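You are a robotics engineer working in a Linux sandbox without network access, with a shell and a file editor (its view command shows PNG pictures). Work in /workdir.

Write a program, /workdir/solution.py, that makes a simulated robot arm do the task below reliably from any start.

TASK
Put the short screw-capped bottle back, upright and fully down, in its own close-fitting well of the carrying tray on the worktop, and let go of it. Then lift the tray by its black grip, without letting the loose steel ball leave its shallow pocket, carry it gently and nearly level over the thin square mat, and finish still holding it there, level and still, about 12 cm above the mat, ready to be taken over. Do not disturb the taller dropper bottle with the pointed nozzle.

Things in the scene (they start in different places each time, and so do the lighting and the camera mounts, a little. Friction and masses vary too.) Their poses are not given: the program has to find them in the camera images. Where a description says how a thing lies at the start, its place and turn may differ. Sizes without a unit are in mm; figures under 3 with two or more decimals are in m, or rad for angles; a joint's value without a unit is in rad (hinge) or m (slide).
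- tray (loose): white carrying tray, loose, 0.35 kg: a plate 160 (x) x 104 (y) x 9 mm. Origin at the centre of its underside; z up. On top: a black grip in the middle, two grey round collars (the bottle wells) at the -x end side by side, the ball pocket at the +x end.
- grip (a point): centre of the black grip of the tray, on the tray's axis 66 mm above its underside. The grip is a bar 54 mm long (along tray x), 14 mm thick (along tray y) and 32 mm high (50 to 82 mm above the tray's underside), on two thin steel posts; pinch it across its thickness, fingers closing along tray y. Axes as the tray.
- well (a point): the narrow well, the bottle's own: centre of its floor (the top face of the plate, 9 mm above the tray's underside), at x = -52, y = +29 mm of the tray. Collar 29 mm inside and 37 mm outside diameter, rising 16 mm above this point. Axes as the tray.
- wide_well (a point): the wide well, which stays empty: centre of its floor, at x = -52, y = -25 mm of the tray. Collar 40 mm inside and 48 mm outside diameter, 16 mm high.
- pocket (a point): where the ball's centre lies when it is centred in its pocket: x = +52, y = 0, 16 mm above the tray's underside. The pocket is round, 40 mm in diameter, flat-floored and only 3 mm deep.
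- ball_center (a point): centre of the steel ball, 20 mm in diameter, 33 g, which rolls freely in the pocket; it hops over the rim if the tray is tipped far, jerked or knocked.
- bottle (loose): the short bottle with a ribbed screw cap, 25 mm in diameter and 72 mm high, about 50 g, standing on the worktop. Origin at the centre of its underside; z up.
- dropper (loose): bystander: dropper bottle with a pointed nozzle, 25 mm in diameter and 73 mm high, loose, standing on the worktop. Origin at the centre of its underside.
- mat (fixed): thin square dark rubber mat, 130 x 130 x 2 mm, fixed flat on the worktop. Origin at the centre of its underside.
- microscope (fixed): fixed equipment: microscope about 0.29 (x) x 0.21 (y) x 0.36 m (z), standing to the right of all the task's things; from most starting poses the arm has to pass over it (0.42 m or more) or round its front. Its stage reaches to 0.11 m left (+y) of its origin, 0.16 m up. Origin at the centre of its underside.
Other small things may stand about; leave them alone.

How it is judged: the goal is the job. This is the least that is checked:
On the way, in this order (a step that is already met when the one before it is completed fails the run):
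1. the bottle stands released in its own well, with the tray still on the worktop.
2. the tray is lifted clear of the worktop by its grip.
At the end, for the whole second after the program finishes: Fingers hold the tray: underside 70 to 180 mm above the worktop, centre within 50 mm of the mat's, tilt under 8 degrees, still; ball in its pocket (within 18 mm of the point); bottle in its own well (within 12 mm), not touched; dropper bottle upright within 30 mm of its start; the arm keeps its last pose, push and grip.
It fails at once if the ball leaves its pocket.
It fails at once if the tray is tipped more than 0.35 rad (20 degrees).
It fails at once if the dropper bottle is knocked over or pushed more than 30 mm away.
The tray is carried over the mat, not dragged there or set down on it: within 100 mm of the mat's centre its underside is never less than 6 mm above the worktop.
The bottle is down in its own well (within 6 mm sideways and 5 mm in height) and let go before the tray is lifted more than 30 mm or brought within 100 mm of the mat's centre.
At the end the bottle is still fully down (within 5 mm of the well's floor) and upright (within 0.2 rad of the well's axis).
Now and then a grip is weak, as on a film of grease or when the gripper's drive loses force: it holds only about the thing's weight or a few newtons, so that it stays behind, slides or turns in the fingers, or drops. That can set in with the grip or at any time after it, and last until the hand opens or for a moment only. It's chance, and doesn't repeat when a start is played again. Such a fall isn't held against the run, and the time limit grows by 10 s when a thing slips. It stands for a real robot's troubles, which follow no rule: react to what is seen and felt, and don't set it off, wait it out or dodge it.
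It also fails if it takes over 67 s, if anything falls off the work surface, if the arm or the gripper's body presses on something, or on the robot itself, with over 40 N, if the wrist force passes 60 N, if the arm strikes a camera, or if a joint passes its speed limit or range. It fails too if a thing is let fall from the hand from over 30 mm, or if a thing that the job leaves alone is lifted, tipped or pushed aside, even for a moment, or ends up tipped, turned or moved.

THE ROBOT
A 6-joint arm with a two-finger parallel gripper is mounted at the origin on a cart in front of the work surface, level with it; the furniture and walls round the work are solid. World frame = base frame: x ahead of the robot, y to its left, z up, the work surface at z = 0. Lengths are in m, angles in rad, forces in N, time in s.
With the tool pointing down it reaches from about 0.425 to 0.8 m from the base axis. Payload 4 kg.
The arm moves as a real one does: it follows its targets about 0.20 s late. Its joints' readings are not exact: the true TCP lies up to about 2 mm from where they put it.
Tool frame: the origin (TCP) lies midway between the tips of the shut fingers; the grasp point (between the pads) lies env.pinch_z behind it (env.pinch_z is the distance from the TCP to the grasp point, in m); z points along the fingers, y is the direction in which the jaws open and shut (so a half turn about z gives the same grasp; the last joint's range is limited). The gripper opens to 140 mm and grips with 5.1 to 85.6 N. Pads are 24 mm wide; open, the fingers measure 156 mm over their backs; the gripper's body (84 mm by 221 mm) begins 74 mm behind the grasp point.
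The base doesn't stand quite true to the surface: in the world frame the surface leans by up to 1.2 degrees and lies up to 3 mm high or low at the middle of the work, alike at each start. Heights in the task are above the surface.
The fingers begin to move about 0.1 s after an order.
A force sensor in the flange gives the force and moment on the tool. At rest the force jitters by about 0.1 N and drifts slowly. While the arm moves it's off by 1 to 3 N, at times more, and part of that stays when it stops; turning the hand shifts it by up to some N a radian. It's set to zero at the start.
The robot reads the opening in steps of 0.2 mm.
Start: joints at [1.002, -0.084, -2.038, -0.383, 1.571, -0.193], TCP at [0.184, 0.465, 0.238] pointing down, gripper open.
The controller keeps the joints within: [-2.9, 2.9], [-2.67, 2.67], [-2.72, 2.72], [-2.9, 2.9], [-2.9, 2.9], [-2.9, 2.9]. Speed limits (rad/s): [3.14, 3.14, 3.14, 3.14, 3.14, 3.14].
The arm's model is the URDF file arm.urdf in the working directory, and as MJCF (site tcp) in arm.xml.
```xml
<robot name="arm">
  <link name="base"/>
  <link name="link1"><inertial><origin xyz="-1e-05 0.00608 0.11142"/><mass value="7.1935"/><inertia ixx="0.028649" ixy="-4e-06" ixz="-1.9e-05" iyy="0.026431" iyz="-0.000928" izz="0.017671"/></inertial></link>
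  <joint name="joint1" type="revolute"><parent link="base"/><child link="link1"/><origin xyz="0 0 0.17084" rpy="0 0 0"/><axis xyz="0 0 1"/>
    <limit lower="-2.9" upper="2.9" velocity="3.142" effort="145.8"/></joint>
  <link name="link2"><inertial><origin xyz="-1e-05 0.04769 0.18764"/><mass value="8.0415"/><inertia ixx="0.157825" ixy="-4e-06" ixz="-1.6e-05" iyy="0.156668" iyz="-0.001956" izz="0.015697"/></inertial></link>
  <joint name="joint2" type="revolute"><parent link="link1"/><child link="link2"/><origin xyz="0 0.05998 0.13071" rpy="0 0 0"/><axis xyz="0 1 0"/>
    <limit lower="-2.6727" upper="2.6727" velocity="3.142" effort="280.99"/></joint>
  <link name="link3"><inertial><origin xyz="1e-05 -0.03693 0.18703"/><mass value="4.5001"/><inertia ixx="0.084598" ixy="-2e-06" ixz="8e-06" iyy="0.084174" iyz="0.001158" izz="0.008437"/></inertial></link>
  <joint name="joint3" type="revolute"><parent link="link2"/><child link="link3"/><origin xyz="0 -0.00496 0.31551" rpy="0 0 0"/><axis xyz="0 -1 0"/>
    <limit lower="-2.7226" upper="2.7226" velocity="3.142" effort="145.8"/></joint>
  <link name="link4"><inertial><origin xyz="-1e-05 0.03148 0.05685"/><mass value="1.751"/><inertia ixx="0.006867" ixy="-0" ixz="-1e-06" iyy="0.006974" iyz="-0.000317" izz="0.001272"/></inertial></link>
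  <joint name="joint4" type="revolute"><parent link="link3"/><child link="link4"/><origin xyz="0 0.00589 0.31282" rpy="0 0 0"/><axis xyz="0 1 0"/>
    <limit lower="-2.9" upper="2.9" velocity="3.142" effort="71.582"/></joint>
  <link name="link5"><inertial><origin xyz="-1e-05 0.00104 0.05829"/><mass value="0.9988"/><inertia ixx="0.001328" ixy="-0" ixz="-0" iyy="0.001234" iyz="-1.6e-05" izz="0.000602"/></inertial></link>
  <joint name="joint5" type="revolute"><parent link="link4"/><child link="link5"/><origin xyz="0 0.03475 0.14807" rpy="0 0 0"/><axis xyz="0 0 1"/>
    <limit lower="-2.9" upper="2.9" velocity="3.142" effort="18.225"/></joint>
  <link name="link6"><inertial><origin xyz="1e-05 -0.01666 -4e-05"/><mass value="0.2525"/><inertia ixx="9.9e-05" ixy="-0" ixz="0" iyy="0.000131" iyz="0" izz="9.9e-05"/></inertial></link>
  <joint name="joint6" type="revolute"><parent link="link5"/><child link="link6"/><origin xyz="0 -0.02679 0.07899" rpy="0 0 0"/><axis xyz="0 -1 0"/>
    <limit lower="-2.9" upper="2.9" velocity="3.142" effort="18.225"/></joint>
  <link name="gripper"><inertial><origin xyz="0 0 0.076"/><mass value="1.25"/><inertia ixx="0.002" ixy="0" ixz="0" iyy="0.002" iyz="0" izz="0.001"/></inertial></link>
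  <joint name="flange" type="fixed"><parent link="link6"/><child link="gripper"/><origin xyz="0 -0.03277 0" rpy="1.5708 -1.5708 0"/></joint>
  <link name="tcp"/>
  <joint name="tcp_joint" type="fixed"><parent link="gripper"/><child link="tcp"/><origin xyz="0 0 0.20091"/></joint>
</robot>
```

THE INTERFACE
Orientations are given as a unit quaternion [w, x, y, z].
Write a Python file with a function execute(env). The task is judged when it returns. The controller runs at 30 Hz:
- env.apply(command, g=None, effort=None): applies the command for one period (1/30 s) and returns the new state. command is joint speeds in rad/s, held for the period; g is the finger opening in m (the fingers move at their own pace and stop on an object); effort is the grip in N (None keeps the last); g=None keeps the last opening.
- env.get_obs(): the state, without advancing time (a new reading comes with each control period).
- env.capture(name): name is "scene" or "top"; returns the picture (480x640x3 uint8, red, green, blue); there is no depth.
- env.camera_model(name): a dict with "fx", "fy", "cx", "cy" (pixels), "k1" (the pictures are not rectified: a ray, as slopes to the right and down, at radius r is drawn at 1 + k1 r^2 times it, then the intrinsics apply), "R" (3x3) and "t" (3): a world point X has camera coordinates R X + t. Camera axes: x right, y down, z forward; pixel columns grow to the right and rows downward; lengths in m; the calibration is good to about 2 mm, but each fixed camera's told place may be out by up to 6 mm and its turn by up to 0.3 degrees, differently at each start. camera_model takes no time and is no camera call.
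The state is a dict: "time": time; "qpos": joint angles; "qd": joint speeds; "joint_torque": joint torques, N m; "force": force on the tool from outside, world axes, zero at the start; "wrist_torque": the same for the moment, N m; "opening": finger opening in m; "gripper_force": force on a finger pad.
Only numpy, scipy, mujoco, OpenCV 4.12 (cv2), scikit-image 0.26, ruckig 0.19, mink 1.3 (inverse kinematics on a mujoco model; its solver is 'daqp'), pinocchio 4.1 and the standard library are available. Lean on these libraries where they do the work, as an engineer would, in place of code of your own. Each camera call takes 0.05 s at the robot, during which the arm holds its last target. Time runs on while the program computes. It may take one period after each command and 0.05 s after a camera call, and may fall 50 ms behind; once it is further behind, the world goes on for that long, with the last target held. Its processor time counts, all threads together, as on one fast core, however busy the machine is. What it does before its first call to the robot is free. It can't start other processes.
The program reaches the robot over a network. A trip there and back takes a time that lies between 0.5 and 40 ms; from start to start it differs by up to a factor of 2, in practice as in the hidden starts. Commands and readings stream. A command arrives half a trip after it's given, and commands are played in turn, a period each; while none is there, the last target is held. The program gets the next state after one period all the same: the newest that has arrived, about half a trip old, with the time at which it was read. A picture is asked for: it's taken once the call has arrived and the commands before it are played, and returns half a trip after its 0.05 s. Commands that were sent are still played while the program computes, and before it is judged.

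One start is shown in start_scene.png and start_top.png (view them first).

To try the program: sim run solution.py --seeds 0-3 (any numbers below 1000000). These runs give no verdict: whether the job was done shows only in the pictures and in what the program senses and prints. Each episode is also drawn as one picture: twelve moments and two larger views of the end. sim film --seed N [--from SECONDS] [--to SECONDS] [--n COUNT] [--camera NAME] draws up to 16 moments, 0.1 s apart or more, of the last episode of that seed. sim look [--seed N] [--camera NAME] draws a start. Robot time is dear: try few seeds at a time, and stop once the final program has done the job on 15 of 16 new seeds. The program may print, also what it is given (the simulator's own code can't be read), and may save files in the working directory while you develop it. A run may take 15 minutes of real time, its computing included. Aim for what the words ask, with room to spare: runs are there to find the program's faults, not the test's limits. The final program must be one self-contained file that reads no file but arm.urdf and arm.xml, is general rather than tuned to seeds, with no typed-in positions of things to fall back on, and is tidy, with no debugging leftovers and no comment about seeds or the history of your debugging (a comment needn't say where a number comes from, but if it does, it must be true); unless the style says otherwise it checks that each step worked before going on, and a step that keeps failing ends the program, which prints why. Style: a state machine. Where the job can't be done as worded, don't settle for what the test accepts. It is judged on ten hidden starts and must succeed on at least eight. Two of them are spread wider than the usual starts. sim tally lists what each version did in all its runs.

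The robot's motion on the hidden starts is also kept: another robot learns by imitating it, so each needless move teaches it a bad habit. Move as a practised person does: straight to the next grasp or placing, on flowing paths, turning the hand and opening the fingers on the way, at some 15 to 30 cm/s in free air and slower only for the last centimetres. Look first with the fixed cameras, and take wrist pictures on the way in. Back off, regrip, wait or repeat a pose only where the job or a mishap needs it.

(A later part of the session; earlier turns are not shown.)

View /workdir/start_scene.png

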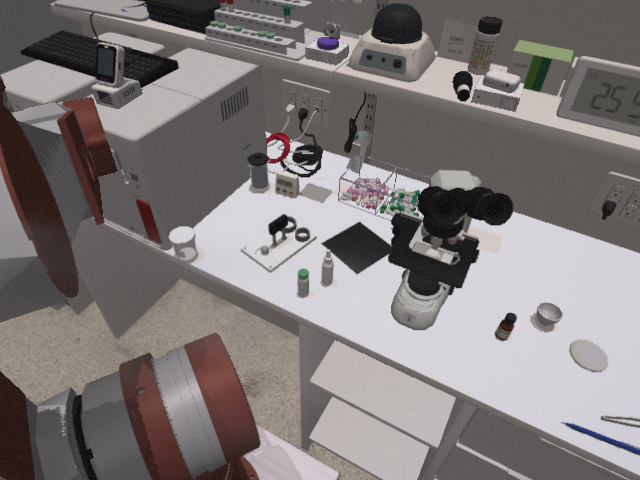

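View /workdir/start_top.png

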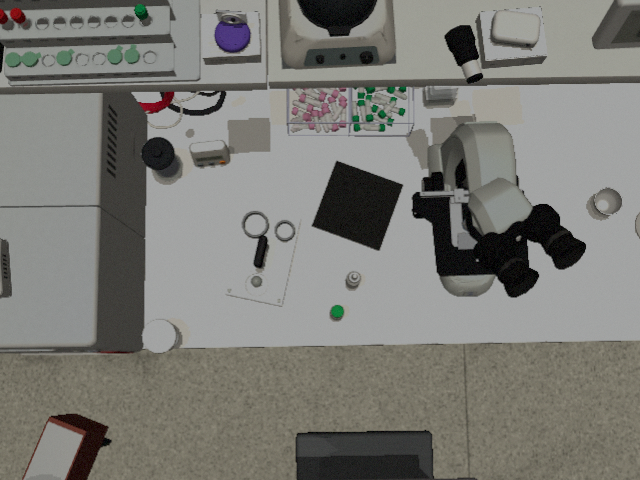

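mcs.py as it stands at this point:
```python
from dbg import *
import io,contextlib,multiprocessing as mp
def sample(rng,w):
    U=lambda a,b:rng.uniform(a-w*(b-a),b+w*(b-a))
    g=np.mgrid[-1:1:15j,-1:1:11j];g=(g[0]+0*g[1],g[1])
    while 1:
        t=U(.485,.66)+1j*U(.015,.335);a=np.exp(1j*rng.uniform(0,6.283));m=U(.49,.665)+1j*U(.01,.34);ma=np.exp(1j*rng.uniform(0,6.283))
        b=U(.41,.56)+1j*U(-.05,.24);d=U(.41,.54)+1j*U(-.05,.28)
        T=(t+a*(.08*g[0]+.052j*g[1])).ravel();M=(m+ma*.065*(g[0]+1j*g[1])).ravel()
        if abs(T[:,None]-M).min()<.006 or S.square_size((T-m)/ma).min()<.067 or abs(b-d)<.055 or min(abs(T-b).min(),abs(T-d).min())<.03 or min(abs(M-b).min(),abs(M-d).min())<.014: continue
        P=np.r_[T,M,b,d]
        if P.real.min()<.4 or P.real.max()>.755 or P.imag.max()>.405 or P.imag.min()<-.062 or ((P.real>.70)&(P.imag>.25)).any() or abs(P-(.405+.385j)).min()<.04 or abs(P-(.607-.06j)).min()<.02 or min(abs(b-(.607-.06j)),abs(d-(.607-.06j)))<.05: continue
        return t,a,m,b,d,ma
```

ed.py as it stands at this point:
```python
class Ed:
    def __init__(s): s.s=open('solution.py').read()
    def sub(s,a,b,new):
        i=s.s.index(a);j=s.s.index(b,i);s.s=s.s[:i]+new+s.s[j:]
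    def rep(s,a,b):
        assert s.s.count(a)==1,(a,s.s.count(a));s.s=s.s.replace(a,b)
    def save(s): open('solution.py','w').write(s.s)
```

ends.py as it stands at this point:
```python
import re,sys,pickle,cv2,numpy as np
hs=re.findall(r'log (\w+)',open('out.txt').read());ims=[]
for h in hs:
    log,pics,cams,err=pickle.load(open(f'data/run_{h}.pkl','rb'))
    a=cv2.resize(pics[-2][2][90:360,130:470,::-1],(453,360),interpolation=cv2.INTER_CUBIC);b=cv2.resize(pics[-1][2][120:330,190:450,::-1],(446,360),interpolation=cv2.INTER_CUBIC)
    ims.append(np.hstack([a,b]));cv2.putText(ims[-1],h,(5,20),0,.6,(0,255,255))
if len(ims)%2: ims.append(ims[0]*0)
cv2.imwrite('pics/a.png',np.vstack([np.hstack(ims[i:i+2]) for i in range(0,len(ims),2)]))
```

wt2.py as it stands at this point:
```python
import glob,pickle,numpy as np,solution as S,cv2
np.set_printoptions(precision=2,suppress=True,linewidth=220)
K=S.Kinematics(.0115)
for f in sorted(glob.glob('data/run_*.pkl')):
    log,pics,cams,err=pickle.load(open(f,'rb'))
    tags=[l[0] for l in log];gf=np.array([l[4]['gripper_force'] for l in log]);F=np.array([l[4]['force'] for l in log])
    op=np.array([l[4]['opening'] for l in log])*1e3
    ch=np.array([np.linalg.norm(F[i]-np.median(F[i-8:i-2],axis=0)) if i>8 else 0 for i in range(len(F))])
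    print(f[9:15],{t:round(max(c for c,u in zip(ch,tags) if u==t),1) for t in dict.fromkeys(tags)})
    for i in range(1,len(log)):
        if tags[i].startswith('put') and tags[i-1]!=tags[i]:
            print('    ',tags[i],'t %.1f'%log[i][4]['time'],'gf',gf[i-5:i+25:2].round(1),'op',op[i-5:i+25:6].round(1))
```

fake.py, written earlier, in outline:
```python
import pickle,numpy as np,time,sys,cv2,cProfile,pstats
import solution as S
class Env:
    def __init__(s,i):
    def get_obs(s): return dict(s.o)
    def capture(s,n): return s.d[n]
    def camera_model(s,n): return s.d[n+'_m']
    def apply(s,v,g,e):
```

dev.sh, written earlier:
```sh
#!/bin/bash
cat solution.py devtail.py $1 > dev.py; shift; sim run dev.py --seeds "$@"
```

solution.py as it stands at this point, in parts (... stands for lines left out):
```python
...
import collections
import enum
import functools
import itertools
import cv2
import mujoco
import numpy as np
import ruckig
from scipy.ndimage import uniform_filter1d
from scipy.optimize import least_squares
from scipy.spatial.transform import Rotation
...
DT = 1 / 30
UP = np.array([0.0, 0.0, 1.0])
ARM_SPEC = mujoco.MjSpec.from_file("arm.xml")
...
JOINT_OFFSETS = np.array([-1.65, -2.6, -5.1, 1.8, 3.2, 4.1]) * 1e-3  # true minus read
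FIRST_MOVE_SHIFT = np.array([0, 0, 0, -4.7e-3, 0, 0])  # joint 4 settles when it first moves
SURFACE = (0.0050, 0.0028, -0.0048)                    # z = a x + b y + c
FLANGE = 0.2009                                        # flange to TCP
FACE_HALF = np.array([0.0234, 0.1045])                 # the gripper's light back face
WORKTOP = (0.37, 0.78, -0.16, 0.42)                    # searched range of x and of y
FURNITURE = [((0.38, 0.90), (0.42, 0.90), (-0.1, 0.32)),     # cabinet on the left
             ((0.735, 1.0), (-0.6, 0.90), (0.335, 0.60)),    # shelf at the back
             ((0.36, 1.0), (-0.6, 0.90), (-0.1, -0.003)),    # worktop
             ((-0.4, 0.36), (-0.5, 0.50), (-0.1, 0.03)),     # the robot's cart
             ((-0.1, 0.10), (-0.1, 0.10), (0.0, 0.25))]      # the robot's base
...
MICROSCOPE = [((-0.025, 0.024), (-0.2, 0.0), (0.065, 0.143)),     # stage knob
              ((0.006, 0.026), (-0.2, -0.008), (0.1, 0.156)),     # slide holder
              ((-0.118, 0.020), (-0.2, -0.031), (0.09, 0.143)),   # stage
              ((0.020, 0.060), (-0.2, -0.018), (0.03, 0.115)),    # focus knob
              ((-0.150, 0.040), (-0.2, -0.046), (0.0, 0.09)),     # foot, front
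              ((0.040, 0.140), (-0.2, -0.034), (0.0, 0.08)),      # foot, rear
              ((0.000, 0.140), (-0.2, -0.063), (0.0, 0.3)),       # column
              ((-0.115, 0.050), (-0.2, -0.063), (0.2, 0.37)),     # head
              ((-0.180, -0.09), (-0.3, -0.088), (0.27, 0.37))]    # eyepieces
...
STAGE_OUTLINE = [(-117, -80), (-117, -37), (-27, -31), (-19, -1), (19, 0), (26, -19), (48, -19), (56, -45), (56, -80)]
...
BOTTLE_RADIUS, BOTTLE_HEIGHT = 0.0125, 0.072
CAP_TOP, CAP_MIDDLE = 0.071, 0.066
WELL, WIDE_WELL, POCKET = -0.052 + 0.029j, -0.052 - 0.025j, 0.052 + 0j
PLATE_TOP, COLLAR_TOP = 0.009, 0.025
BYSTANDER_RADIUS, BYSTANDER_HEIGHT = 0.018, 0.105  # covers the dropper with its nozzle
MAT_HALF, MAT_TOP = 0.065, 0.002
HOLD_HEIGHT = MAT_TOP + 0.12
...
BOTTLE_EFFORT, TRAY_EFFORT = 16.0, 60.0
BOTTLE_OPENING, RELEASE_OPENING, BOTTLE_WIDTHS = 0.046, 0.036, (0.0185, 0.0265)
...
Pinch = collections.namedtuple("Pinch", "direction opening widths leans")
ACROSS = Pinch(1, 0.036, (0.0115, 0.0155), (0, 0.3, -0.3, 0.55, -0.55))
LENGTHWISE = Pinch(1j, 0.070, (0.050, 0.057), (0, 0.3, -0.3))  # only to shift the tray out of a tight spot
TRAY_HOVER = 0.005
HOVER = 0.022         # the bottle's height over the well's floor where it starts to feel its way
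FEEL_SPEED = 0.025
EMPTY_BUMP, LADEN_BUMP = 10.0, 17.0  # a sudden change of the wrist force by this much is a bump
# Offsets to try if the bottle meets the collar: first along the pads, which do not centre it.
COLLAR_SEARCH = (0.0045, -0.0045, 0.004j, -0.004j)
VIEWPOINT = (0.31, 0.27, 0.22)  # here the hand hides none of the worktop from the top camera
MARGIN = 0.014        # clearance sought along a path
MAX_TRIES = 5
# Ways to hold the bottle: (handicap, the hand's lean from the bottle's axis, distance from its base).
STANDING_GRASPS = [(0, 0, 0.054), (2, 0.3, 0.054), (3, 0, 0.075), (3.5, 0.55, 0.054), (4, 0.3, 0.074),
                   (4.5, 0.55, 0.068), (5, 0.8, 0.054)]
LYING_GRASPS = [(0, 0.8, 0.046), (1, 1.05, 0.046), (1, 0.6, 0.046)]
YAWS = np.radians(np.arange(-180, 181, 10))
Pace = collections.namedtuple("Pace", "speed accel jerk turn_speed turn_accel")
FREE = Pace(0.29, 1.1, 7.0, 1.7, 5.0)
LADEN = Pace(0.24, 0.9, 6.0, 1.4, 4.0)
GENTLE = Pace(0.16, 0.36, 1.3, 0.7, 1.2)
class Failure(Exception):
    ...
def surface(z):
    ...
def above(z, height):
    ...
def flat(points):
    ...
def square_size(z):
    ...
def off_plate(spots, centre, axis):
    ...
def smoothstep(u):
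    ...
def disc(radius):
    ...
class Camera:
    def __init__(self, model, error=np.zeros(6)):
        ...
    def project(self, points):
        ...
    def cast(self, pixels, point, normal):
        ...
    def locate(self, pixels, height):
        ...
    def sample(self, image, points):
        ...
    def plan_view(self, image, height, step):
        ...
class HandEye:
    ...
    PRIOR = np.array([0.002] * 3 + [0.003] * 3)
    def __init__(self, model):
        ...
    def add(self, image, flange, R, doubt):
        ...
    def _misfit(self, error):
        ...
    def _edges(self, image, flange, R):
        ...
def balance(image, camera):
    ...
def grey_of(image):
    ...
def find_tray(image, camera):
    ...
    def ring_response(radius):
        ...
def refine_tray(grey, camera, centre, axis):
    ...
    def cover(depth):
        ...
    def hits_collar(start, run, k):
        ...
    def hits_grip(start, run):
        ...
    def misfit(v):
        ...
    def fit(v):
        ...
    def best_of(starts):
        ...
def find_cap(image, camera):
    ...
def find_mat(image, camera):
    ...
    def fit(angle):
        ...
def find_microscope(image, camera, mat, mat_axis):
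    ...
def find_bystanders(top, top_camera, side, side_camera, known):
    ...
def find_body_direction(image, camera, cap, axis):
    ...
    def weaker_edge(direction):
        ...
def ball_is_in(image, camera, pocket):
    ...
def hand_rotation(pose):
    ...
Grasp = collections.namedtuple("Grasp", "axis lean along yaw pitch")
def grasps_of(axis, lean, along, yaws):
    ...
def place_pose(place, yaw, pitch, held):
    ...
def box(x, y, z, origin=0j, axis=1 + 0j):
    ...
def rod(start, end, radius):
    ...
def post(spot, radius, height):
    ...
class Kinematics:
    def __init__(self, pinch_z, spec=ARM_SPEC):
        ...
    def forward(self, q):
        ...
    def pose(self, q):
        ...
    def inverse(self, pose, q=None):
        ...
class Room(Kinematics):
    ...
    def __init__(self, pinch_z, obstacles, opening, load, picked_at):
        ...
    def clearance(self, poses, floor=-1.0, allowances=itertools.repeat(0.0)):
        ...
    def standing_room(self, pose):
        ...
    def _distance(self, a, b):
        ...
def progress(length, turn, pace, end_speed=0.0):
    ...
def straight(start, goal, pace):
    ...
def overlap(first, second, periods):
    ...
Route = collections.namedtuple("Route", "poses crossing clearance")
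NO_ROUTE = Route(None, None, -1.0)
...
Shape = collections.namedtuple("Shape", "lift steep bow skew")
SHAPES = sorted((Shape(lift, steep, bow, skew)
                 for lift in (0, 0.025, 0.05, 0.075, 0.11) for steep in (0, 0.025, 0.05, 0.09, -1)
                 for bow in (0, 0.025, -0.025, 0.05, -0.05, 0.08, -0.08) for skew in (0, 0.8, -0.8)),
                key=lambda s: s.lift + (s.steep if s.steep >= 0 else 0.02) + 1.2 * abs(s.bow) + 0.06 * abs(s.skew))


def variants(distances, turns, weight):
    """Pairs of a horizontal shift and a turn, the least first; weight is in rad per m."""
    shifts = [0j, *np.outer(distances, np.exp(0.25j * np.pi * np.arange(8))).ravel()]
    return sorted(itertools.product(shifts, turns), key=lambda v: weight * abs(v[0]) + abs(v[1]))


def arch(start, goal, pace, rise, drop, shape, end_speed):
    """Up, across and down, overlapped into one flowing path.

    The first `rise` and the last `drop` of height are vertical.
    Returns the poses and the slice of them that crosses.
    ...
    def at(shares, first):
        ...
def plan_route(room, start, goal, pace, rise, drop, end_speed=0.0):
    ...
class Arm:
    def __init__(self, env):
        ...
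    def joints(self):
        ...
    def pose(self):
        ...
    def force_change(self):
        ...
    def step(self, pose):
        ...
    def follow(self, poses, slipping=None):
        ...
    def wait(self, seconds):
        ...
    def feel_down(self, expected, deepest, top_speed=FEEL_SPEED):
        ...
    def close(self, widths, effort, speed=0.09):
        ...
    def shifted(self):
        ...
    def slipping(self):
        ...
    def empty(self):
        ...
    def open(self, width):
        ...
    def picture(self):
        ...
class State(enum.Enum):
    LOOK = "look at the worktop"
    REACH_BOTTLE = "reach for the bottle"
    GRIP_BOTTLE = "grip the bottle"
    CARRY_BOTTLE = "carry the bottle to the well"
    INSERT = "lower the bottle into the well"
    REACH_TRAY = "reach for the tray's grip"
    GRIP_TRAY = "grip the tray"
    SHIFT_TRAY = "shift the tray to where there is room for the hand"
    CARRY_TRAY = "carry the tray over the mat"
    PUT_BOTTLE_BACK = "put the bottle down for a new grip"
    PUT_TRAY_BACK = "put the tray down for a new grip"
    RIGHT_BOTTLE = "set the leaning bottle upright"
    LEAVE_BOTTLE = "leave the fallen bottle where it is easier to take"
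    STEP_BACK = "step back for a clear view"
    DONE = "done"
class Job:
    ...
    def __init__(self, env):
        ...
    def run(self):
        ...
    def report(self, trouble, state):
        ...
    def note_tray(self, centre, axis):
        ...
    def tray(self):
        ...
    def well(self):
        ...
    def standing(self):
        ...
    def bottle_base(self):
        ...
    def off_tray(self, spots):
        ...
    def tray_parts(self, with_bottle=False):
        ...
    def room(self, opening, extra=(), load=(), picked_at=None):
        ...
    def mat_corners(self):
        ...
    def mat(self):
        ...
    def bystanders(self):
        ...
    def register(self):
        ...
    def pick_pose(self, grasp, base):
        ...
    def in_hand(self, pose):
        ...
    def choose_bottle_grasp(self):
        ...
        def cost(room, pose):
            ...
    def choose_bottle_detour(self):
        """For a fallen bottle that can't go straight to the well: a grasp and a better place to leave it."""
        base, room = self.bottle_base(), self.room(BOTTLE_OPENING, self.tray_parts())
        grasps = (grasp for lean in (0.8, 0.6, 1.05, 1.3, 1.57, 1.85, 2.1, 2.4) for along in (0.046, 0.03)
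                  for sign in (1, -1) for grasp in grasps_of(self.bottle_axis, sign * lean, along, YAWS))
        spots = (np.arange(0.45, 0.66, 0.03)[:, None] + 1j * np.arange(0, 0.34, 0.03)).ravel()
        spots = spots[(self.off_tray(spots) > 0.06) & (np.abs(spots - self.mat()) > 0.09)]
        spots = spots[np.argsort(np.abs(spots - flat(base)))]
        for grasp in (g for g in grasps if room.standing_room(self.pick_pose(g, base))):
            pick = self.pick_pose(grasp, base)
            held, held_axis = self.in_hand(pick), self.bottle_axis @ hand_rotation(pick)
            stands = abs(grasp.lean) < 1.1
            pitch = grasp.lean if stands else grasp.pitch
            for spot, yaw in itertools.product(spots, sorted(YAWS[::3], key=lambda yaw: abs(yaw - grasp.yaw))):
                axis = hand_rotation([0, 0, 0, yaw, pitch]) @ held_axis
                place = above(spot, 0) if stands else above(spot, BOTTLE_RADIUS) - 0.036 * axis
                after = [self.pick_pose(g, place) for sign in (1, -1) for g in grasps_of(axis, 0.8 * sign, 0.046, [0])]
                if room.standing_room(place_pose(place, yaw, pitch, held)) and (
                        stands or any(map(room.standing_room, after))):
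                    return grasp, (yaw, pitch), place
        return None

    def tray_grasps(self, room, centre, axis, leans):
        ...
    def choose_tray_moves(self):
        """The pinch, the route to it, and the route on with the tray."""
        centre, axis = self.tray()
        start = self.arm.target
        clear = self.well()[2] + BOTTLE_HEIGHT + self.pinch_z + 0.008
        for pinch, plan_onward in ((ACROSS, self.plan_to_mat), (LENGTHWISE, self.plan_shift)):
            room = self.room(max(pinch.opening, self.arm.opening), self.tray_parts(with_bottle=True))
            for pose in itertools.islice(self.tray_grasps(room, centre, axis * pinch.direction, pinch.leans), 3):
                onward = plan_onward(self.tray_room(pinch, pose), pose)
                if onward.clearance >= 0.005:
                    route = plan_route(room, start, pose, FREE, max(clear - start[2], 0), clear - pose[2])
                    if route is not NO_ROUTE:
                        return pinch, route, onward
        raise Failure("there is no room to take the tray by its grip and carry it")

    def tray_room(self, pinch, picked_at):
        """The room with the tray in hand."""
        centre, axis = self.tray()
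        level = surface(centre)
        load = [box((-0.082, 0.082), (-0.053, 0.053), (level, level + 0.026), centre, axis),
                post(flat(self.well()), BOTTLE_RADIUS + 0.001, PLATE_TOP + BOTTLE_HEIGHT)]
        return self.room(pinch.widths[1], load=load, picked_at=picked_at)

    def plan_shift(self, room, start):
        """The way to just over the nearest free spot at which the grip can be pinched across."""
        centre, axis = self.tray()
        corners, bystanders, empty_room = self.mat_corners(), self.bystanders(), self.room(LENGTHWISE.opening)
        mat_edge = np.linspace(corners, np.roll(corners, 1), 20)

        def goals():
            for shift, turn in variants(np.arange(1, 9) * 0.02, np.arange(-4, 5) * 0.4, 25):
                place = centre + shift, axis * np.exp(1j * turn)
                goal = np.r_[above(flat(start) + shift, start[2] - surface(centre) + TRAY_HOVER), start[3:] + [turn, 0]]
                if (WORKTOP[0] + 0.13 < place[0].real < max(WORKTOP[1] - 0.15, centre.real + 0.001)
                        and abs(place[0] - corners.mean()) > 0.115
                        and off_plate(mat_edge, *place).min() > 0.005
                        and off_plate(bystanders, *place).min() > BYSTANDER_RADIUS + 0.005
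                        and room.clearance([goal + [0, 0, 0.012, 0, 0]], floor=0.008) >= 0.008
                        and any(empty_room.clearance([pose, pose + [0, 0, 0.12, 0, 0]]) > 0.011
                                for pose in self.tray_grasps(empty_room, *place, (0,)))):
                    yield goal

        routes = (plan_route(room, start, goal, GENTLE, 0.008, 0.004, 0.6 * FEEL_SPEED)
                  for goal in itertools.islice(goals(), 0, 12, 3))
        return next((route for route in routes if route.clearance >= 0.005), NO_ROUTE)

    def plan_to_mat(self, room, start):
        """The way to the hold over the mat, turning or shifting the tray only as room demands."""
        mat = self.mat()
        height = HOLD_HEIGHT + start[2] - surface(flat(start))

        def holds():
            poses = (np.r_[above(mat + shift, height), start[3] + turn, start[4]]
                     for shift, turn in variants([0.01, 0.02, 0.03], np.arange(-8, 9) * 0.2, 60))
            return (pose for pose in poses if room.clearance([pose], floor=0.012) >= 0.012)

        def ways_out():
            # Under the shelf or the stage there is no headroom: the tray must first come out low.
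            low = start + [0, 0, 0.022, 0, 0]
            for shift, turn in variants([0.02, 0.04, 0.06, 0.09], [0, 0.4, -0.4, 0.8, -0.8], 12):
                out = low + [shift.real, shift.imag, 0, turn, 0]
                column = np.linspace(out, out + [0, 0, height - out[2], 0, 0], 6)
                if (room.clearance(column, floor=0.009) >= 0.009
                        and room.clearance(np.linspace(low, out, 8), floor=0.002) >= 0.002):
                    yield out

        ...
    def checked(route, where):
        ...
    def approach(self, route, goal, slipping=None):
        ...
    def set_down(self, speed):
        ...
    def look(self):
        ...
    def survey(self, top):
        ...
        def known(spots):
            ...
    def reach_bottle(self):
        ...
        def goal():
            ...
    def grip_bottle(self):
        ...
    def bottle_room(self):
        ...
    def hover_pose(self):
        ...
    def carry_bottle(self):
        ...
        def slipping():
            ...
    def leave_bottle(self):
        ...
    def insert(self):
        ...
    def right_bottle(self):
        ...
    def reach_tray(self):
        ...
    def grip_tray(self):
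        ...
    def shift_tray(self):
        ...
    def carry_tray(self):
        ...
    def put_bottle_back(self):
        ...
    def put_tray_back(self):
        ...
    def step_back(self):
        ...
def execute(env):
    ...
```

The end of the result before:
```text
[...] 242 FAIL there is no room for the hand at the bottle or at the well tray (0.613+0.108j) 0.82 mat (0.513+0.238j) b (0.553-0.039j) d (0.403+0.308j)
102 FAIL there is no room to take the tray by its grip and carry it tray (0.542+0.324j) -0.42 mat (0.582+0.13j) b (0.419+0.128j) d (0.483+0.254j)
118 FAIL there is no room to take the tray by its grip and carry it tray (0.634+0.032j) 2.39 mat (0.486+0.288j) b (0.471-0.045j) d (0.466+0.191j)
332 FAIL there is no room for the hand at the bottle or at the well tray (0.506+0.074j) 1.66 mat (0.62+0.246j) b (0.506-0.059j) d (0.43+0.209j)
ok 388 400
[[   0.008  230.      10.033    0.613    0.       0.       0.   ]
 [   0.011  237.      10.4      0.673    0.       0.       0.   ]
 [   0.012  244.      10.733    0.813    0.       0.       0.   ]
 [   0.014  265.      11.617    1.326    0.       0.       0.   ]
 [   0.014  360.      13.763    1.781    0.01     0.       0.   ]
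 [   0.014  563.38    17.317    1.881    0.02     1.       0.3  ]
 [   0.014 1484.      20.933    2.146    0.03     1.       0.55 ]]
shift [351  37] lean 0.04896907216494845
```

```bash
cd /workdir && export OMP_NUM_THREADS=1; cat > t22.py <<'E'
from mcs import *
for k,W in[(213,0),(338,0),(31,0),(364,0),(481,0),(24,.2),(118,.2),(102,.2)]:
    t,a,m,b,d,ma=sample(np.random.default_rng(k),W)
    def mod(J):
        c=J.eye.camera;J.note_tray(t,a);J.mat_pixels=c.project(S.above(m+ma*.065*(1+1j)*1j**np.arange(4),.002));J.cap_pixel=c.project(S.above(b,.071))
        J.bystander_pixels=np.array([p for p in J.bystander_pixels if c.locate(p,.07).real>.69 or c.locate(p,.07).imag>.34]+[c.project(S.above(d,.07))])
        for n in('plan_to_mat','plan_shift'):
            def w(f,n):
                def g(room,s):
                    last.clear();r=f(room,s);print('  ',n,s,'clr %.4f'%r.clearance,'planned' if last else 'nogoal',worst(room,s),worst(room,s+[0,0,.018,0,0]));return r
                return g
            setattr(J,n,w(getattr(J,n),n))
    print(k,np.round([t,m,d],3),np.angle([a,ma]));J,ok=run(4,mod)
    rm=J.room(.036,J.tray_parts(True))
    for y in np.angle(a)+np.pi/2*np.arange(-2,2): print('     yaw %.2f'%y,worst(rm,np.r_[S.above(t,.07),y,0]))
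E
python t22.py
```

```text
213 [0.539+0.328j 0.596+0.195j 0.519+0.01j ] [-3.023 -1.422]
   plan_shift [0.539 0.33  0.061 1.69  0.   ] clr -1.0000 nogoal [(2, 'table', 'load'), (2, 'table', 'load2')] [(14, 'cab', 'link3'), (14, 'cab', 'drum')]
   plan_shift [ 0.539  0.33   0.061 -1.452  0.   ] clr -1.0000 nogoal [(2, 'table', 'load'), (2, 'table', 'load2')] [(14, 'cab', 'link3'), (14, 'cab', 'drum')]
FAIL there is no room to take the tray by its grip and carry it
     yaw -6.16 noIK
     yaw -4.59 noIK
     yaw -3.02 noIK
     yaw -1.45 [(-9, ('o', array([0.539, 0.328, 0.04 ])), 'f2'), (-9, ('o', array([0.539, 0.328, 0.04 ])), 'f1')]
338 [0.581+0.332j 0.599+0.123j 0.505+0.261j] [-0.182 -0.864]
   plan_shift [0.581 0.33  0.061 1.389 0.   ] clr -1.0000 nogoal [(2, 'table', 'load2'), (2, 'table', 'load')] [(13, ('o', array([0.505, 0.261, 0.051])), 'load'), (14, 'cab', 'link3')]
   plan_shift [ 0.581  0.33   0.061 -1.753  0.   ] clr -1.0000 nogoal [(2, 'table', 'load2'), (2, 'table', 'load')] [(13, ('o', array([0.505, 0.261, 0.051])), 'load'), (14, 'cab', 'link3')]
FAIL there is no room to take the tray by its grip and carry it
     yaw -3.32 noIK
     yaw -1.75 [(-9, ('o', array([0.581, 0.332, 0.04 ])), 'f2'), (-9, ('o', array([0.581, 0.332, 0.04 ])), 'f1')]
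     yaw -0.18 [(-26, 'cab', 'body'), (11, ('o', array([0.581, 0.332, 0.04 ])), 'f2')]
     yaw 1.39 [(-9, ('o', array([0.581, 0.332, 0.04 ])), 'f1'), (-9, ('o', array([0.581, 0.332, 0.04 ])), 'f2')]
31 [0.643+0.037j 0.573+0.234j 0.537+0.05j ] [-2.056  0.249]
   plan_to_mat [0.644 0.038 0.061 1.085 0.   ] clr -1.0000 planned [(2, 'table', 'load'), (2, 'table', 'load2')] [(0, 'focus', 'load'), (14, 'cab', 'link3')]
   plan_to_mat [0.644 0.038 0.061 1.085 0.3  ] clr -1.0000 planned [(2, 'table', 'load'), (2, 'table', 'load2')] [(0, 'focus', 'load'), (14, 'cab', 'link3')]
   plan_to_mat [ 0.644  0.038  0.061 -2.056  0.   ] clr -1.0000 planned [(2, 'table', 'load'), (2, 'table', 'load2')] [(0, 'focus', 'load'), (14, 'cab', 'link3')]
FAIL there is no room to take the tray by its grip and carry it
     yaw -5.20 noIK
     yaw -3.63 noIK
     yaw -2.06 [(11, ('o', array([0.643, 0.037, 0.04 ])), 'f2'), (11, ('o', array([0.643, 0.037, 0.04 ])), 'f1')]
     yaw -0.49 [(-14, 'holder', 'body'), (-9, ('o', array([0.643, 0.037, 0.04 ])), 'f2')]
364 [0.624+0.035j 0.504+0.311j 0.416+0.046j] [-0.915  1.232]
   plan_to_mat [0.623 0.037 0.06  2.227 0.   ] clr -1.0000 planned [(1, 'table', 'load'), (2, 'table', 'load2')] [(-1, 'focus', 'load'), (12, 'knob', 'body')]
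   plan_to_mat [0.623 0.037 0.06  2.227 0.3  ] clr -1.0000 planned [(1, 'table', 'load'), (2, 'table', 'load2')] [(-1, 'focus', 'load'), (14, 'cab', 'link3')]
   plan_to_mat [0.623 0.037 0.06  2.227 0.55 ] clr -1.0000 planned [(1, 'table', 'load'), (2, 'table', 'load2')] [(-1, 'focus', 'load'), (14, 'cab', 'link3')]
   plan_shift [0.623 0.034 0.06  0.656 0.   ] clr -1.0000 planned [(1, 'table', 'load'), (2, 'table', 'load2')] [(-1, 'focus', 'load'), (14, 'cab', 'link3')]
   plan_shift [ 0.623  0.034  0.06  -2.486  0.   ] clr -1.0000 planned [(1, 'table', 'load'), (2, 'table', 'load2')] [(-1, 'focus', 'load'), (14, 'cab', 'link3')]
FAIL there is no room to take the tray by its grip and carry it
     yaw -4.06 noIK
     yaw -2.49 [(-9, ('o', array([0.624, 0.035, 0.039])), 'f2'), (-9, ('o', array([0.624, 0.035, 0.039])), 'f1')]
     yaw -0.91 [(6, 'knob', 'body'), (11, ('o', array([0.624, 0.035, 0.039])), 'f2')]
     yaw 0.66 [(-9, ('o', array([0.624, 0.035, 0.039])), 'f1'), (-9, ('o', array([0.624, 0.035, 0.039])), 'f2')]
481 [0.644+0.036j 0.51 +0.271j 0.422+0.038j] [2.284 0.063]
   plan_to_mat [ 0.645  0.034  0.075 -0.858  0.   ] clr -1.0000 planned [(1, 'table', 'load2'), (2, 'table', 'load')] [(0, 'focus', 'load'), (10, ('o', array([ 0.762, -0.006,  0.051])), 'load')]
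   plan_to_mat [ 0.645  0.034  0.061 -0.858 -0.3  ] clr -1.0000 planned [(1, 'table', 'load2'), (2, 'table', 'load')] [(0, 'focus', 'load'), (10, ('o', array([ 0.762, -0.006,  0.051])), 'load')]
   plan_to_mat [ 0.645  0.034  0.061 -0.858 -0.55 ] clr -1.0000 planned [(1, 'table', 'load2'), (2, 'table', 'load')] [(0, 'focus', 'load'), (10, ('o', array([ 0.762, -0.006,  0.051])), 'load')]
   plan_shift [ 0.645  0.037  0.061 -2.428  0.   ] clr -1.0000 planned [(1, 'table', 'load2'), (2, 'table', 'load')] [(0, 'focus', 'load'), (10, ('o', array([ 0.762, -0.006,  0.051])), 'load')]
   plan_shift [ 0.645  0.037  0.075 -2.428  0.3  ] clr -1.0000 planned [(1, 'table', 'load2'), (2, 'table', 'load')] [(0, 'focus', 'load'), (5, 'column', 'body')]
   plan_shift [0.645 0.037 0.061 0.713 0.   ] clr -1.0000 planned [(1, 'table', 'load2'), (2, 'table', 'load')] [(0, 'focus', 'load'), (10, ('o', array([ 0.762, -0.006,  0.051])), 'load')]
FAIL there is no room to take the tray by its grip and carry it
     yaw -0.86 [(-1, 'knob', 'body'), (11, ('o', array([0.644, 0.036, 0.04 ])), 'f2')]
     yaw 0.71 [(-9, ('o', array([0.644, 0.036, 0.04 ])), 'f1'), (-9, ('o', array([0.644, 0.036, 0.04 ])), 'f2')]
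     yaw 2.28 [(-1, 'knob', 'body'), (11, ('o', array([0.644, 0.036, 0.04 ])), 'f1')]
     yaw 3.85 noIK
24 [0.623+0.031j 0.504+0.31j  0.474+0.04j ] [ 2.473 -0.945]
   plan_to_mat [ 0.625  0.03   0.074 -0.669  0.   ] clr -1.0000 planned [(1, 'table', 'load2'), (1, 'table', 'load')] [(0, 'focus', 'load'), (13, 'knob', 'load2')]
   plan_to_mat [ 0.625  0.03   0.068 -0.669 -0.3  ] clr -1.0000 planned [(1, 'table', 'load2'), (1, 'table', 'load')] [(0, 'focus', 'load'), (13, 'knob', 'load2')]
   plan_to_mat [ 0.625  0.03   0.06  -0.669 -0.55 ] clr -1.0000 planned [(1, 'table', 'load2'), (1, 'table', 'load')] [(0, 'focus', 'load'), (13, 'knob', 'load2')]
   plan_shift [ 0.624  0.033  0.06  -2.239  0.   ] clr -1.0000 planned [(1, 'table', 'load2'), (1, 'table', 'load')] [(0, 'focus', 'load'), (13, 'knob', 'load2')]
   plan_shift [0.624 0.033 0.06  0.902 0.   ] clr -1.0000 planned [(1, 'table', 'load2'), (1, 'table', 'load')] [(0, 'focus', 'load'), (13, 'knob', 'load2')]
FAIL there is no room to take the tray by its grip and carry it
     yaw -0.67 [(-1, 'knob', 'body'), (1, 'stage', 'body')]
     yaw 0.90 [(-9, ('o', array([0.623, 0.031, 0.039])), 'f1'), (-9, ('o', array([0.623, 0.031, 0.039])), 'f2')]
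     yaw 2.47 [(-1, 'knob', 'body'), (1, 'stage', 'body')]
     yaw 4.04 noIK
118 [0.634+0.032j 0.486+0.288j 0.466+0.191j] [2.388 1.975]
   plan_to_mat [ 0.635  0.031  0.074 -0.754  0.   ] clr -1.0000 planned [(1, 'table', 'load2'), (1, 'table', 'load')] [(-2, 'focus', 'load'), (14, 'holder', 'body')]
   plan_to_mat [ 0.635  0.031  0.068 -0.754 -0.3  ] clr -1.0000 planned [(1, 'table', 'load2'), (1, 'table', 'load')] [(-2, 'focus', 'load'), (14, 'cab', 'link3')]
   plan_to_mat [ 0.635  0.031  0.06  -0.754 -0.55 ] clr -1.0000 planned [(1, 'table', 'load2'), (1, 'table', 'load')] [(-2, 'focus', 'load'), (14, 'cab', 'link3')]
   plan_shift [ 0.635  0.033  0.06  -2.324  0.   ] clr -1.0000 planned [(1, 'table', 'load2'), (1, 'table', 'load')] [(-2, 'focus', 'load'), (14, 'cab', 'link3')]
   plan_shift [0.635 0.033 0.06  0.817 0.   ] clr -1.0000 planned [(1, 'table', 'load2'), (1, 'table', 'load')] [(-2, 'focus', 'load'), (14, 'cab', 'link3')]
FAIL there is no room to take the tray by its grip and carry it
     yaw -0.75 [(-1, 'knob', 'body'), (6, 'stage', 'body')]
     yaw 0.82 [(-9, ('o', array([0.634, 0.032, 0.039])), 'f1'), (-9, ('o', array([0.634, 0.032, 0.039])), 'f2')]
     yaw 2.39 [(-1, 'knob', 'body'), (6, 'stage', 'body')]
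     yaw 3.96 noIK
102 [0.542+0.324j 0.582+0.13j  0.483+0.254j] [-0.416 -2.346]
   plan_shift [0.541 0.322 0.061 1.155 0.   ] clr -1.0000 nogoal [(2, 'table', 'load2'), (2, 'table', 'load')] [(14, 'cab', 'link3'), (14, 'cab', 'drum')]
   plan_shift [ 0.541  0.322  0.061 -1.987  0.   ] clr -1.0000 nogoal [(2, 'table', 'load2'), (2, 'table', 'load')] [(14, 'cab', 'link3'), (14, 'cab', 'drum')]
FAIL there is no room to take the tray by its grip and carry it
     yaw -3.56 noIK
     yaw -1.99 [(-9, ('o', array([0.542, 0.324, 0.04 ])), 'f2'), (-9, ('o', array([0.542, 0.324, 0.04 ])), 'f1')]
     yaw -0.42 [(-17, 'cab', 'body'), (11, ('o', array([0.542, 0.324, 0.04 ])), 'f2')]
     yaw 1.16 [(-9, ('o', array([0.542, 0.324, 0.04 ])), 'f1'), (-9, ('o', array([0.542, 0.324, 0.04 ])), 'f2')]
```

```bash
cd /workdir && export OMP_NUM_THREADS=1; cat > e9.py <<'E'
from ed import Ed
e=Ed()
e.sub("    def tray_room(self, pinch, picked_at):","    def plan_shift(","")
e.rep('''            room = self.room(max(pinch.opening, self.arm.opening), self.tray_parts(with_bottle=True))
''','''            room = self.room(max(pinch.opening, self.arm.opening), parts)
''')
e.rep('''        start = self.arm.target
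        clear = self.well()[2]''','''        start, parts = self.arm.target, self.tray_parts(with_bottle=True)
        clear = self.well()[2]''')
e.rep("plan_onward(self.tray_room(pinch, pose), pose)","plan_onward(self.room(pinch.widths[1], load=parts, picked_at=pose), pose)")
e.sub("        corners, bystanders, empty_room =","        routes = (plan_route(room, start, goal, GENTLE, 0.008",'''        corners, bystanders, empty_room = self.mat_corners(), self.bystanders(), self.room(LENGTHWISE.opening)
        mat_edge = np.linspace(corners, np.roll(corners, 1), 20)
        height = start[2] - surface(centre) + TRAY_HOVER

        def is_free(spot, heading):
            return (WORKTOP[0] + 0.12 < spot.real < max(WORKTOP[1] - 0.14, centre.real + 0.001)
                    and abs(spot - corners.mean()) > 0.115
                    and off_plate(mat_edge, spot, heading).min() > 0.004
                    and off_plate(bystanders, spot, heading).min() > BYSTANDER_RADIUS + 0.005)

        def can_lift_from(spot, heading):
            return any(empty_room.clearance([pose, pose + [0, 0, HOLD_HEIGHT, 0, 0]]) > 0.011
                       for pose in self.tray_grasps(empty_room, spot, heading, (0,)))

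        def goals():
            for shift, turn in variants(np.arange(1, 15) * 0.02, np.arange(-4, 5) * 0.4, 25):
                place = centre + shift, axis * np.exp(1j * turn)
                goal = np.r_[above(flat(start) + shift, height), start[3] + turn, start[4]]
                if is_free(*place) and room.clearance([goal + [0, 0, 0.012, 0, 0]]) >= 0.008 and can_lift_from(*place):
                    yield goal

''')
e.rep("low = start + [0, 0, 0.022, 0, 0]","low = start + [0, 0, 0.015, 0, 0]")
e.save()
E
python e9.py; python mc.py 0 800;  python mc.py 0.2 500
```

```text
213 FAIL there is no room to take the tray by its grip and carry it tray (0.539+0.328j) -3.02 mat (0.596+0.195j) b (0.462+0.148j) d (0.519+0.01j)
620 FAIL there is no clear way to the well tray (0.617+0.273j) -1.58 mat (0.498+0.132j) b (0.417-0.042j) d (0.507+0.021j)
596 FAIL there is no room to take the tray by its grip and carry it tray (0.543+0.324j) 0.2 mat (0.577+0.188j) b (0.426+0.069j) d (0.433+0.236j)
726 FAIL there is no room for the hand at the bottle or at the well tray (0.645+0.042j) -0.89 mat (0.559+0.257j) b (0.556-0.042j) d (0.463+0.068j)
338 FAIL there is no room to take the tray by its grip and carry it tray (0.581+0.332j) -0.18 mat (0.599+0.123j) b (0.45+0.218j) d (0.505+0.261j)
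505 FAIL there is no room for the hand at the bottle or at the well tray (0.549+0.291j) -1.21 mat (0.619+0.125j) b (0.559-0.043j) d (0.45+0.014j)
ok 794 800
[[   0.002  224.       9.933    0.602    0.       0.       0.   ]
 [   0.009  236.      10.367    0.676    0.       0.       0.   ]
 [   0.011  242.3     10.667    0.777    0.       0.       0.   ]
 [   0.014  262.      11.5      1.222    0.       0.       0.   ]
 [   0.014  327.4     13.683    1.769    0.       0.       0.   ]
 [   0.014  482.12    17.676    1.984    0.02     1.       0.3  ]
 [   0.014 1450.      18.933    2.462    0.03     1.       0.55 ]]
shift [721  73] lean 0.042821158690176324
102 FAIL there is no room to take the tray by its grip and carry it tray (0.542+0.324j) -0.42 mat (0.582+0.13j) b (0.419+0.128j) d (0.483+0.254j)
233 FAIL there is no room for the hand at the bottle or at the well tray (0.553+0.098j) 1.43 mat (0.53+0.297j) b (0.538-0.058j) d (0.458+0.006j)
242 FAIL there is no room for the hand at the bottle or at the well tray (0.613+0.108j) 0.82 mat (0.513+0.238j) b (0.553-0.039j) d (0.403+0.308j)
332 FAIL there is no room for the hand at the bottle or at the well tray (0.506+0.074j) 1.66 mat (0.62+0.246j) b (0.506-0.059j) d (0.43+0.209j)
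421 FAIL there is no room for the hand at the bottle or at the well tray (0.65+0.081j) 0.45 mat (0.57+0.289j) b (0.509-0.06j) d (0.426+0.158j)
436 FAIL there is no room for the hand at the bottle or at the well tray (0.607+0.232j) -0.95 mat (0.549+0.072j) b (0.508-0.057j) d (0.454+0.218j)
17 FAIL there is no room for the hand at the bottle or at the well tray (0.636+0.105j) -0.39 mat (0.526+0.305j) b (0.51-0.058j) d (0.511+0.012j)
173 FAIL there is no room for the hand at the bottle or at the well tray (0.579+0.265j) -2.64 mat (0.635+0.095j) b (0.555-0.062j) d (0.408+0.202j)
178 FAIL there is no room to take the tray by its grip and carry it tray (0.657+0.044j) -2.03 mat (0.533+0.152j) b (0.523-0.021j) d (0.564+0.077j)
87 FAIL there is no room for the hand at the bottle or at the well tray (0.631+0.129j) 2.72 mat (0.519+0.309j) b (0.544-0.052j) d (0.413-0.025j)
138 FAIL there is no room for the hand at the bottle or at the well tray (0.621+0.301j) 1.47 mat (0.541+0.042j) b (0.546-0.056j) d (0.52+0.173j)
390 FAIL there is no room for the hand at the bottle or at the well tray (0.582+0.031j) 3.12 mat (0.663+0.18j) b (0.51-0.061j) d (0.445+0.129j)
ok 488 500
[[  0.005 227.      9.9     0.613   0.      0.      0.   ]
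 [  0.011 234.74   10.358   0.675   0.      0.      0.   ]
 [  0.012 245.     10.7     0.793   0.      0.      0.   ]
 [  0.014 266.     11.567   1.314   0.      0.      0.   ]
 [  0.014 353.     13.577   1.779   0.01    0.      0.   ]
 [  0.014 492.58   17.317   1.911   0.02    1.      0.3  ]
 [  0.014 994.     19.467   2.194   0.03    1.      0.55 ]]
shift [445  43] lean 0.04918032786885246
```

```bash
cd /workdir && export OMP_NUM_THREADS=1; ./dev.sh su_plain.py 100,102,29,7 | tee out.txt; python ends.py; python wt2.py | sed 's/np.float64//g' | grep -E "$(grep -oP 'log \K\w+' out.txt | paste -sd'|')"
```

View /workdir/pics/a.png

```text
seed 100: ran (9.11 s, 0.32 s of it while the program computed)
  peaks (forces smoothed over 0.04 s; joint_speed as a share of its limit): {'wrist_N': 4.9, 'joint_speed': 0.46}
  printed:
      touch -0.1 width 23.9
    Stopped there is no room to take the tray by its grip and carry it
    look@0.0 reach_bottle@0.1 grip_bottle@3.1 carry_bottle@3.5 insert@6.0 reach_tray@7.6
    log 3c07ff cam [ 2.65 -0.8   0.24  0.84  5.02  0.06] 4
seed 102: ran (16.37 s, 0.19 s of it while the program computed)
  peaks (forces smoothed over 0.04 s; joint_speed as a share of its limit): {'wrist_N': 5.43, 'joint_speed': 0.29}
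  printed:
    3.9 s: the bottle is not held firmly; will put the bottle down for a new grip
      touch None width 24.0
      touch -0.2 width 23.9
    DONE
    look@0.0 reach_bottle@0.1 grip_bottle@3.2 carry_bottle@3.6 put_bottle_back@3.9 grip_bottle@4.7 carry_bottle@5.0 insert@7.7 reach_tray@9.2 grip_tray@10.7 carry_tray@11.1
    log c0e005 cam [-0.66  3.01 -1.39 -2.43 -2.44 -3.43] 5
seed 29: ran (18.36 s, 0.21 s of it while the program computed)
  peaks (forces smoothed over 0.04 s; joint_speed as a share of its limit): {'wrist_N': 5.97, 'joint_speed': 0.53}
  printed:
      touch -0.1 width 23.9
      touch 1.5 width 53.6
    DONE
    look@0.0 reach_bottle@0.1 grip_bottle@3.1 carry_bottle@3.5 insert@5.4 reach_tray@7.0 grip_tray@8.7 shift_tray@9.0 reach_tray@11.3 grip_tray@13.6 carry_tray@14.0
    log 571a7e cam [ 0.58 -0.68 -3.97  0.64 -1.76  4.78] 4
seed 7: ran (13.56 s, 0.21 s of it while the program computed)
  peaks (forces smoothed over 0.04 s; joint_speed as a share of its limit): {'wrist_N': 5.34, 'joint_speed': 0.37}
  printed:
      touch -0.0 width 23.9
    DONE
    look@0.0 reach_bottle@0.1 grip_bottle@2.9 carry_bottle@3.3 insert@4.9 reach_tray@6.4 grip_tray@8.2 carry_tray@8.6
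    log db1e2b cam [ 0.23  4.32 -3.85  3.77  0.05 -0.14] 4
seed 7 drawn, picture: /workdir/pics/film_85_7.png
seed 29 drawn, picture: /workdir/pics/film_85_29.png
seed 100 drawn, picture: /workdir/pics/film_85_100.png
seed 102 drawn, picture: /workdir/pics/film_85_102.png
4 run
3c07ff {'reach_bottle': (3.1), 'grip_bottle': (1.1), 'carry_bottle': (7.5), 'insert': (5.1)}
571a7e {'reach_bottle': (2.9), 'grip_bottle': (1.7), 'carry_bottle': (6.1), 'insert': (5.4), 'reach_tray': (3.5), 'grip_tray': (4.3), 'shift_tray': (9.3), 'carry_tray': (9.1)}
c0e005 {'reach_bottle': (2.3), 'grip_bottle': (1.8), 'carry_bottle': (3.9), 'put_bottle_back': (1.9), 'insert': (3.7), 'reach_tray': (2.5), 'grip_tray': (3.0), 'carry_tray': (8.5)}
db1e2b {'reach_bottle': (3.8), 'grip_bottle': (1.9), 'carry_bottle': (7.8), 'insert': (5.4), 'reach_tray': (3.5), 'grip_tray': (3.4), 'carry_tray': (8.2)}
```

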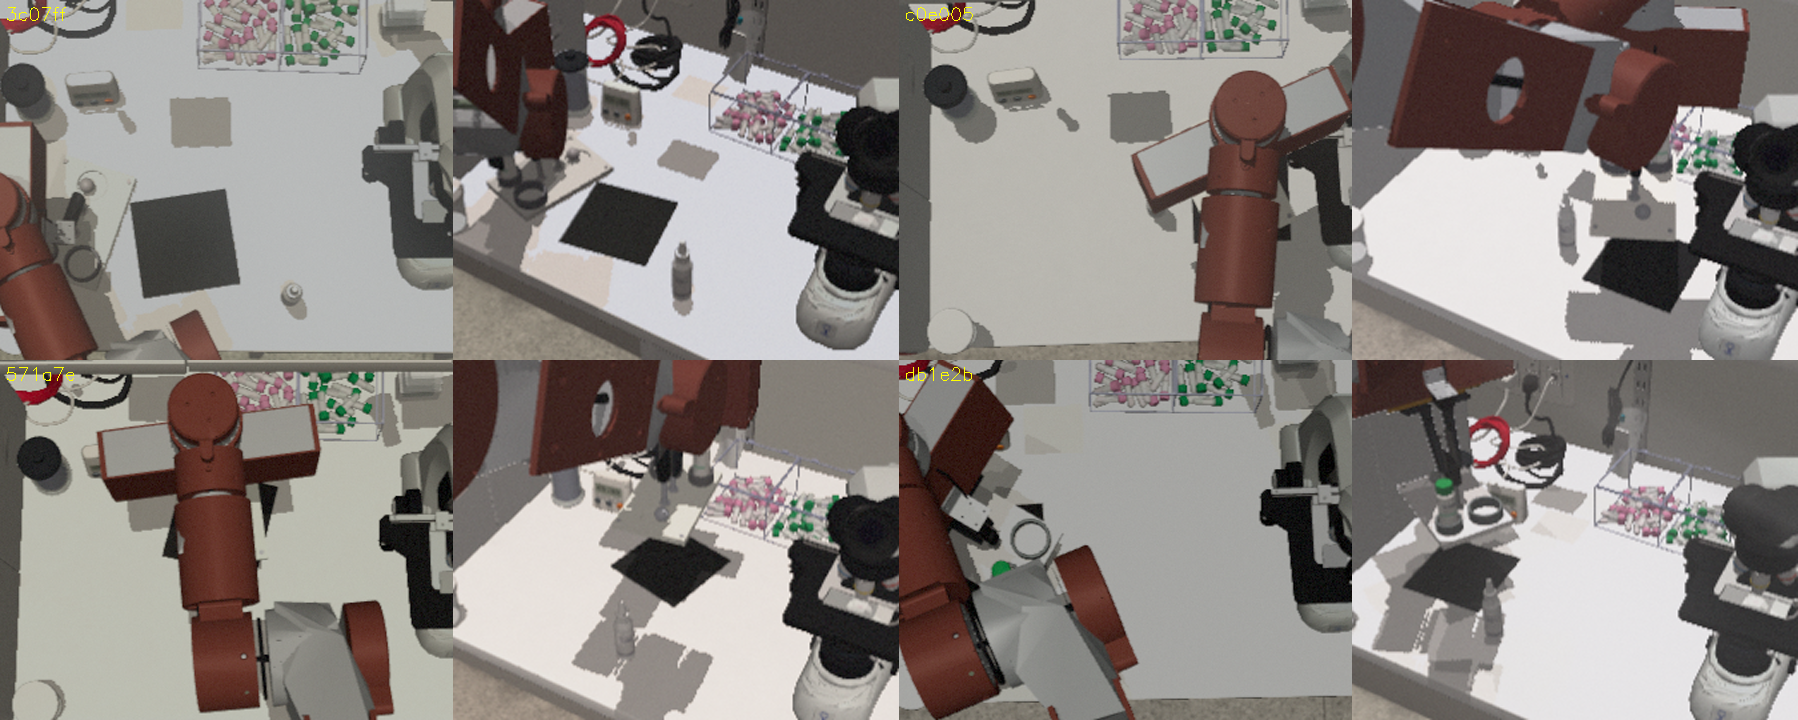

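```bash
cd /workdir && export OMP_NUM_THREADS=1; cat > e10.py <<'E'
from ed import Ed
e=Ed()
e.sub("        corners, bystanders, empty_room =","        routes = (plan_route(room, start, goal, GENTLE, 0.008",'''        corners, empty_room = self.mat_corners(), self.room(LENGTHWISE.opening)
        mat_edge = np.linspace(corners, np.roll(corners, 1), 20).reshape(-1, 1)
        spots, turns = (a.ravel() for a in np.meshgrid(SPOTS, np.arange(-9, 10) * 0.2))
        axes = axis * np.exp(1j * turns)
        free = ((np.abs(spots - corners.mean()) > 0.115)
                & (off_plate(mat_edge, spots, axes).min(0) > 0.004)
                & (off_plate(self.bystanders()[:, None], spots, axes).min(0) > BYSTANDER_RADIUS + 0.004))
        order = np.argsort(25 * np.abs(spots - centre) + np.abs(turns))

        def goals():
            for k in order[free[order]]:
                place = above(flat(start) + spots[k] - centre, start[2] - surface(centre) + TRAY_HOVER)
                goal = np.r_[place, start[3] + turns[k], start[4]]
                if room.clearance([goal + [0, 0, 0.012, 0, 0]]) >= 0.008 and any(
                        empty_room.clearance([pose, pose + [0, 0, HOLD_HEIGHT, 0, 0]]) > 0.009
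                        for pose in self.tray_grasps(empty_room, spots[k], axes[k], (0,))):
                    yield goal

''')
e.rep("itertools.islice(goals(), 0, 12, 3))","itertools.islice(goals(), 0, 20, 5))")
e.rep('''        spots = (np.arange(0.45, 0.66, 0.03)[:, None] + 1j * np.arange(0, 0.34, 0.03)).ravel()
''','''        spots = SPOTS[::3, ::3].ravel()
''')
e.rep('''MARGIN = 0.014 ''','''SPOTS = np.arange(0.48, 0.655, 0.01)[:, None] + 1j * np.arange(0, 0.345, 0.01)  # where things may be put down
MARGIN = 0.014 ''')
e.sub("def variants(","def arch(","")
e.rep('''        def holds():
''','''        def variants(distances, turns, weight):
            shifts = [0j, *np.outer(distances, np.exp(0.25j * np.pi * np.arange(8))).ravel()]
            return sorted(itertools.product(shifts, turns), key=lambda v: weight * abs(v[0]) + abs(v[1]))

        def holds():
''')
e.save()
E
python e10.py; cat > t23.py <<'E'
from fake import *
log,pics,cams,err=pickle.load(open('data/run_3c07ff.pkl','rb'));d=pickle.load(open('data/s4.pkl','rb'))
d.update(top=pics[0][2],scene=pics[1][2],top_m=cams['top'],scene_m=cams['scene']);pickle.dump(d,open('data/s100.pkl','wb'))
def mod(J):
    J.eye.camera=S.Camera(cams['top'],err*S.HandEye.PRIOR);print(J.tray())
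J,ok=run(100,mod);print(J.tray(),[r.clearance for r in J.routes] if ok else '')
E
python t23.py; python mc.py 0 800;  python mc.py 0.2 500 | grep -v 'at the bottle'
```

```text
(np.complex128(0.5535636567330865+0.3192764422286004j), np.complex128(0.9512408039400966-0.3084492388050239j))
100 cpu [156, 50, 0, 24, 5, 237, 0, 10, 23, 0, 6] T 17.5 v 1.7 pick  place [1.61 0.  ] grip [0.06 0.49 0.  ] aside 0.254 end 0.000 -0.00 clr [14, 11, 14, 14, 14, 14] top [110, 107, 78, 107, 182] (0.608-0.043j)
(np.complex128(0.63844814206149+0.0798655259731187j), np.complex128(0.8840037904999706+0.4674797304500849j)) [0.014, np.float64(0.01118013414581502), 0.014, np.float64(0.013999986915348941), 0.014, np.float64(0.013999999226462735)]
620 FAIL there is no clear way to the well tray (0.617+0.273j) -1.58 mat (0.498+0.132j) b (0.417-0.042j) d (0.507+0.021j)
505 FAIL there is no room for the hand at the bottle or at the well tray (0.549+0.291j) -1.21 mat (0.619+0.125j) b (0.559-0.043j) d (0.45+0.014j)
726 FAIL there is no room for the hand at the bottle or at the well tray (0.645+0.042j) -0.89 mat (0.559+0.257j) b (0.556-0.042j) d (0.463+0.068j)
ok 797 800
[[   0.002  230.       9.933    0.602    0.       0.       0.   ]
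 [   0.009  241.      10.367    0.676    0.       0.       0.   ]
 [   0.011  249.      10.667    0.777    0.       0.       0.   ]
 [   0.014  268.      11.5      1.23     0.       0.       0.   ]
 [   0.014  369.4     13.8      1.768    0.       0.       0.   ]
 [   0.014  518.24    17.639    1.982    0.02     1.       0.3  ]
 [   0.014 1614.      19.9      2.462    0.03     1.       0.55 ]]
shift [721  76] lean 0.04265997490589712
178 FAIL there is no room to take the tray by its grip and carry it tray (0.657+0.044j) -2.03 mat (0.533+0.152j) b (0.523-0.021j) d (0.564+0.077j)
ok 489 500
[[   0.005  227.       9.9      0.613    0.       0.       0.   ]
 [   0.011  237.      10.359    0.675    0.       0.       0.   ]
 [   0.012  245.      10.7      0.793    0.       0.       0.   ]
 [   0.014  264.      11.567    1.314    0.       0.       0.   ]
 [   0.014  390.      13.607    1.779    0.01     0.       0.   ]
 [   0.014  566.12    17.341    1.911    0.02     1.       0.3  ]
 [   0.014 1018.      20.3      2.194    0.03     1.       0.55 ]]
shift [445  44] lean 0.049079754601226995
```

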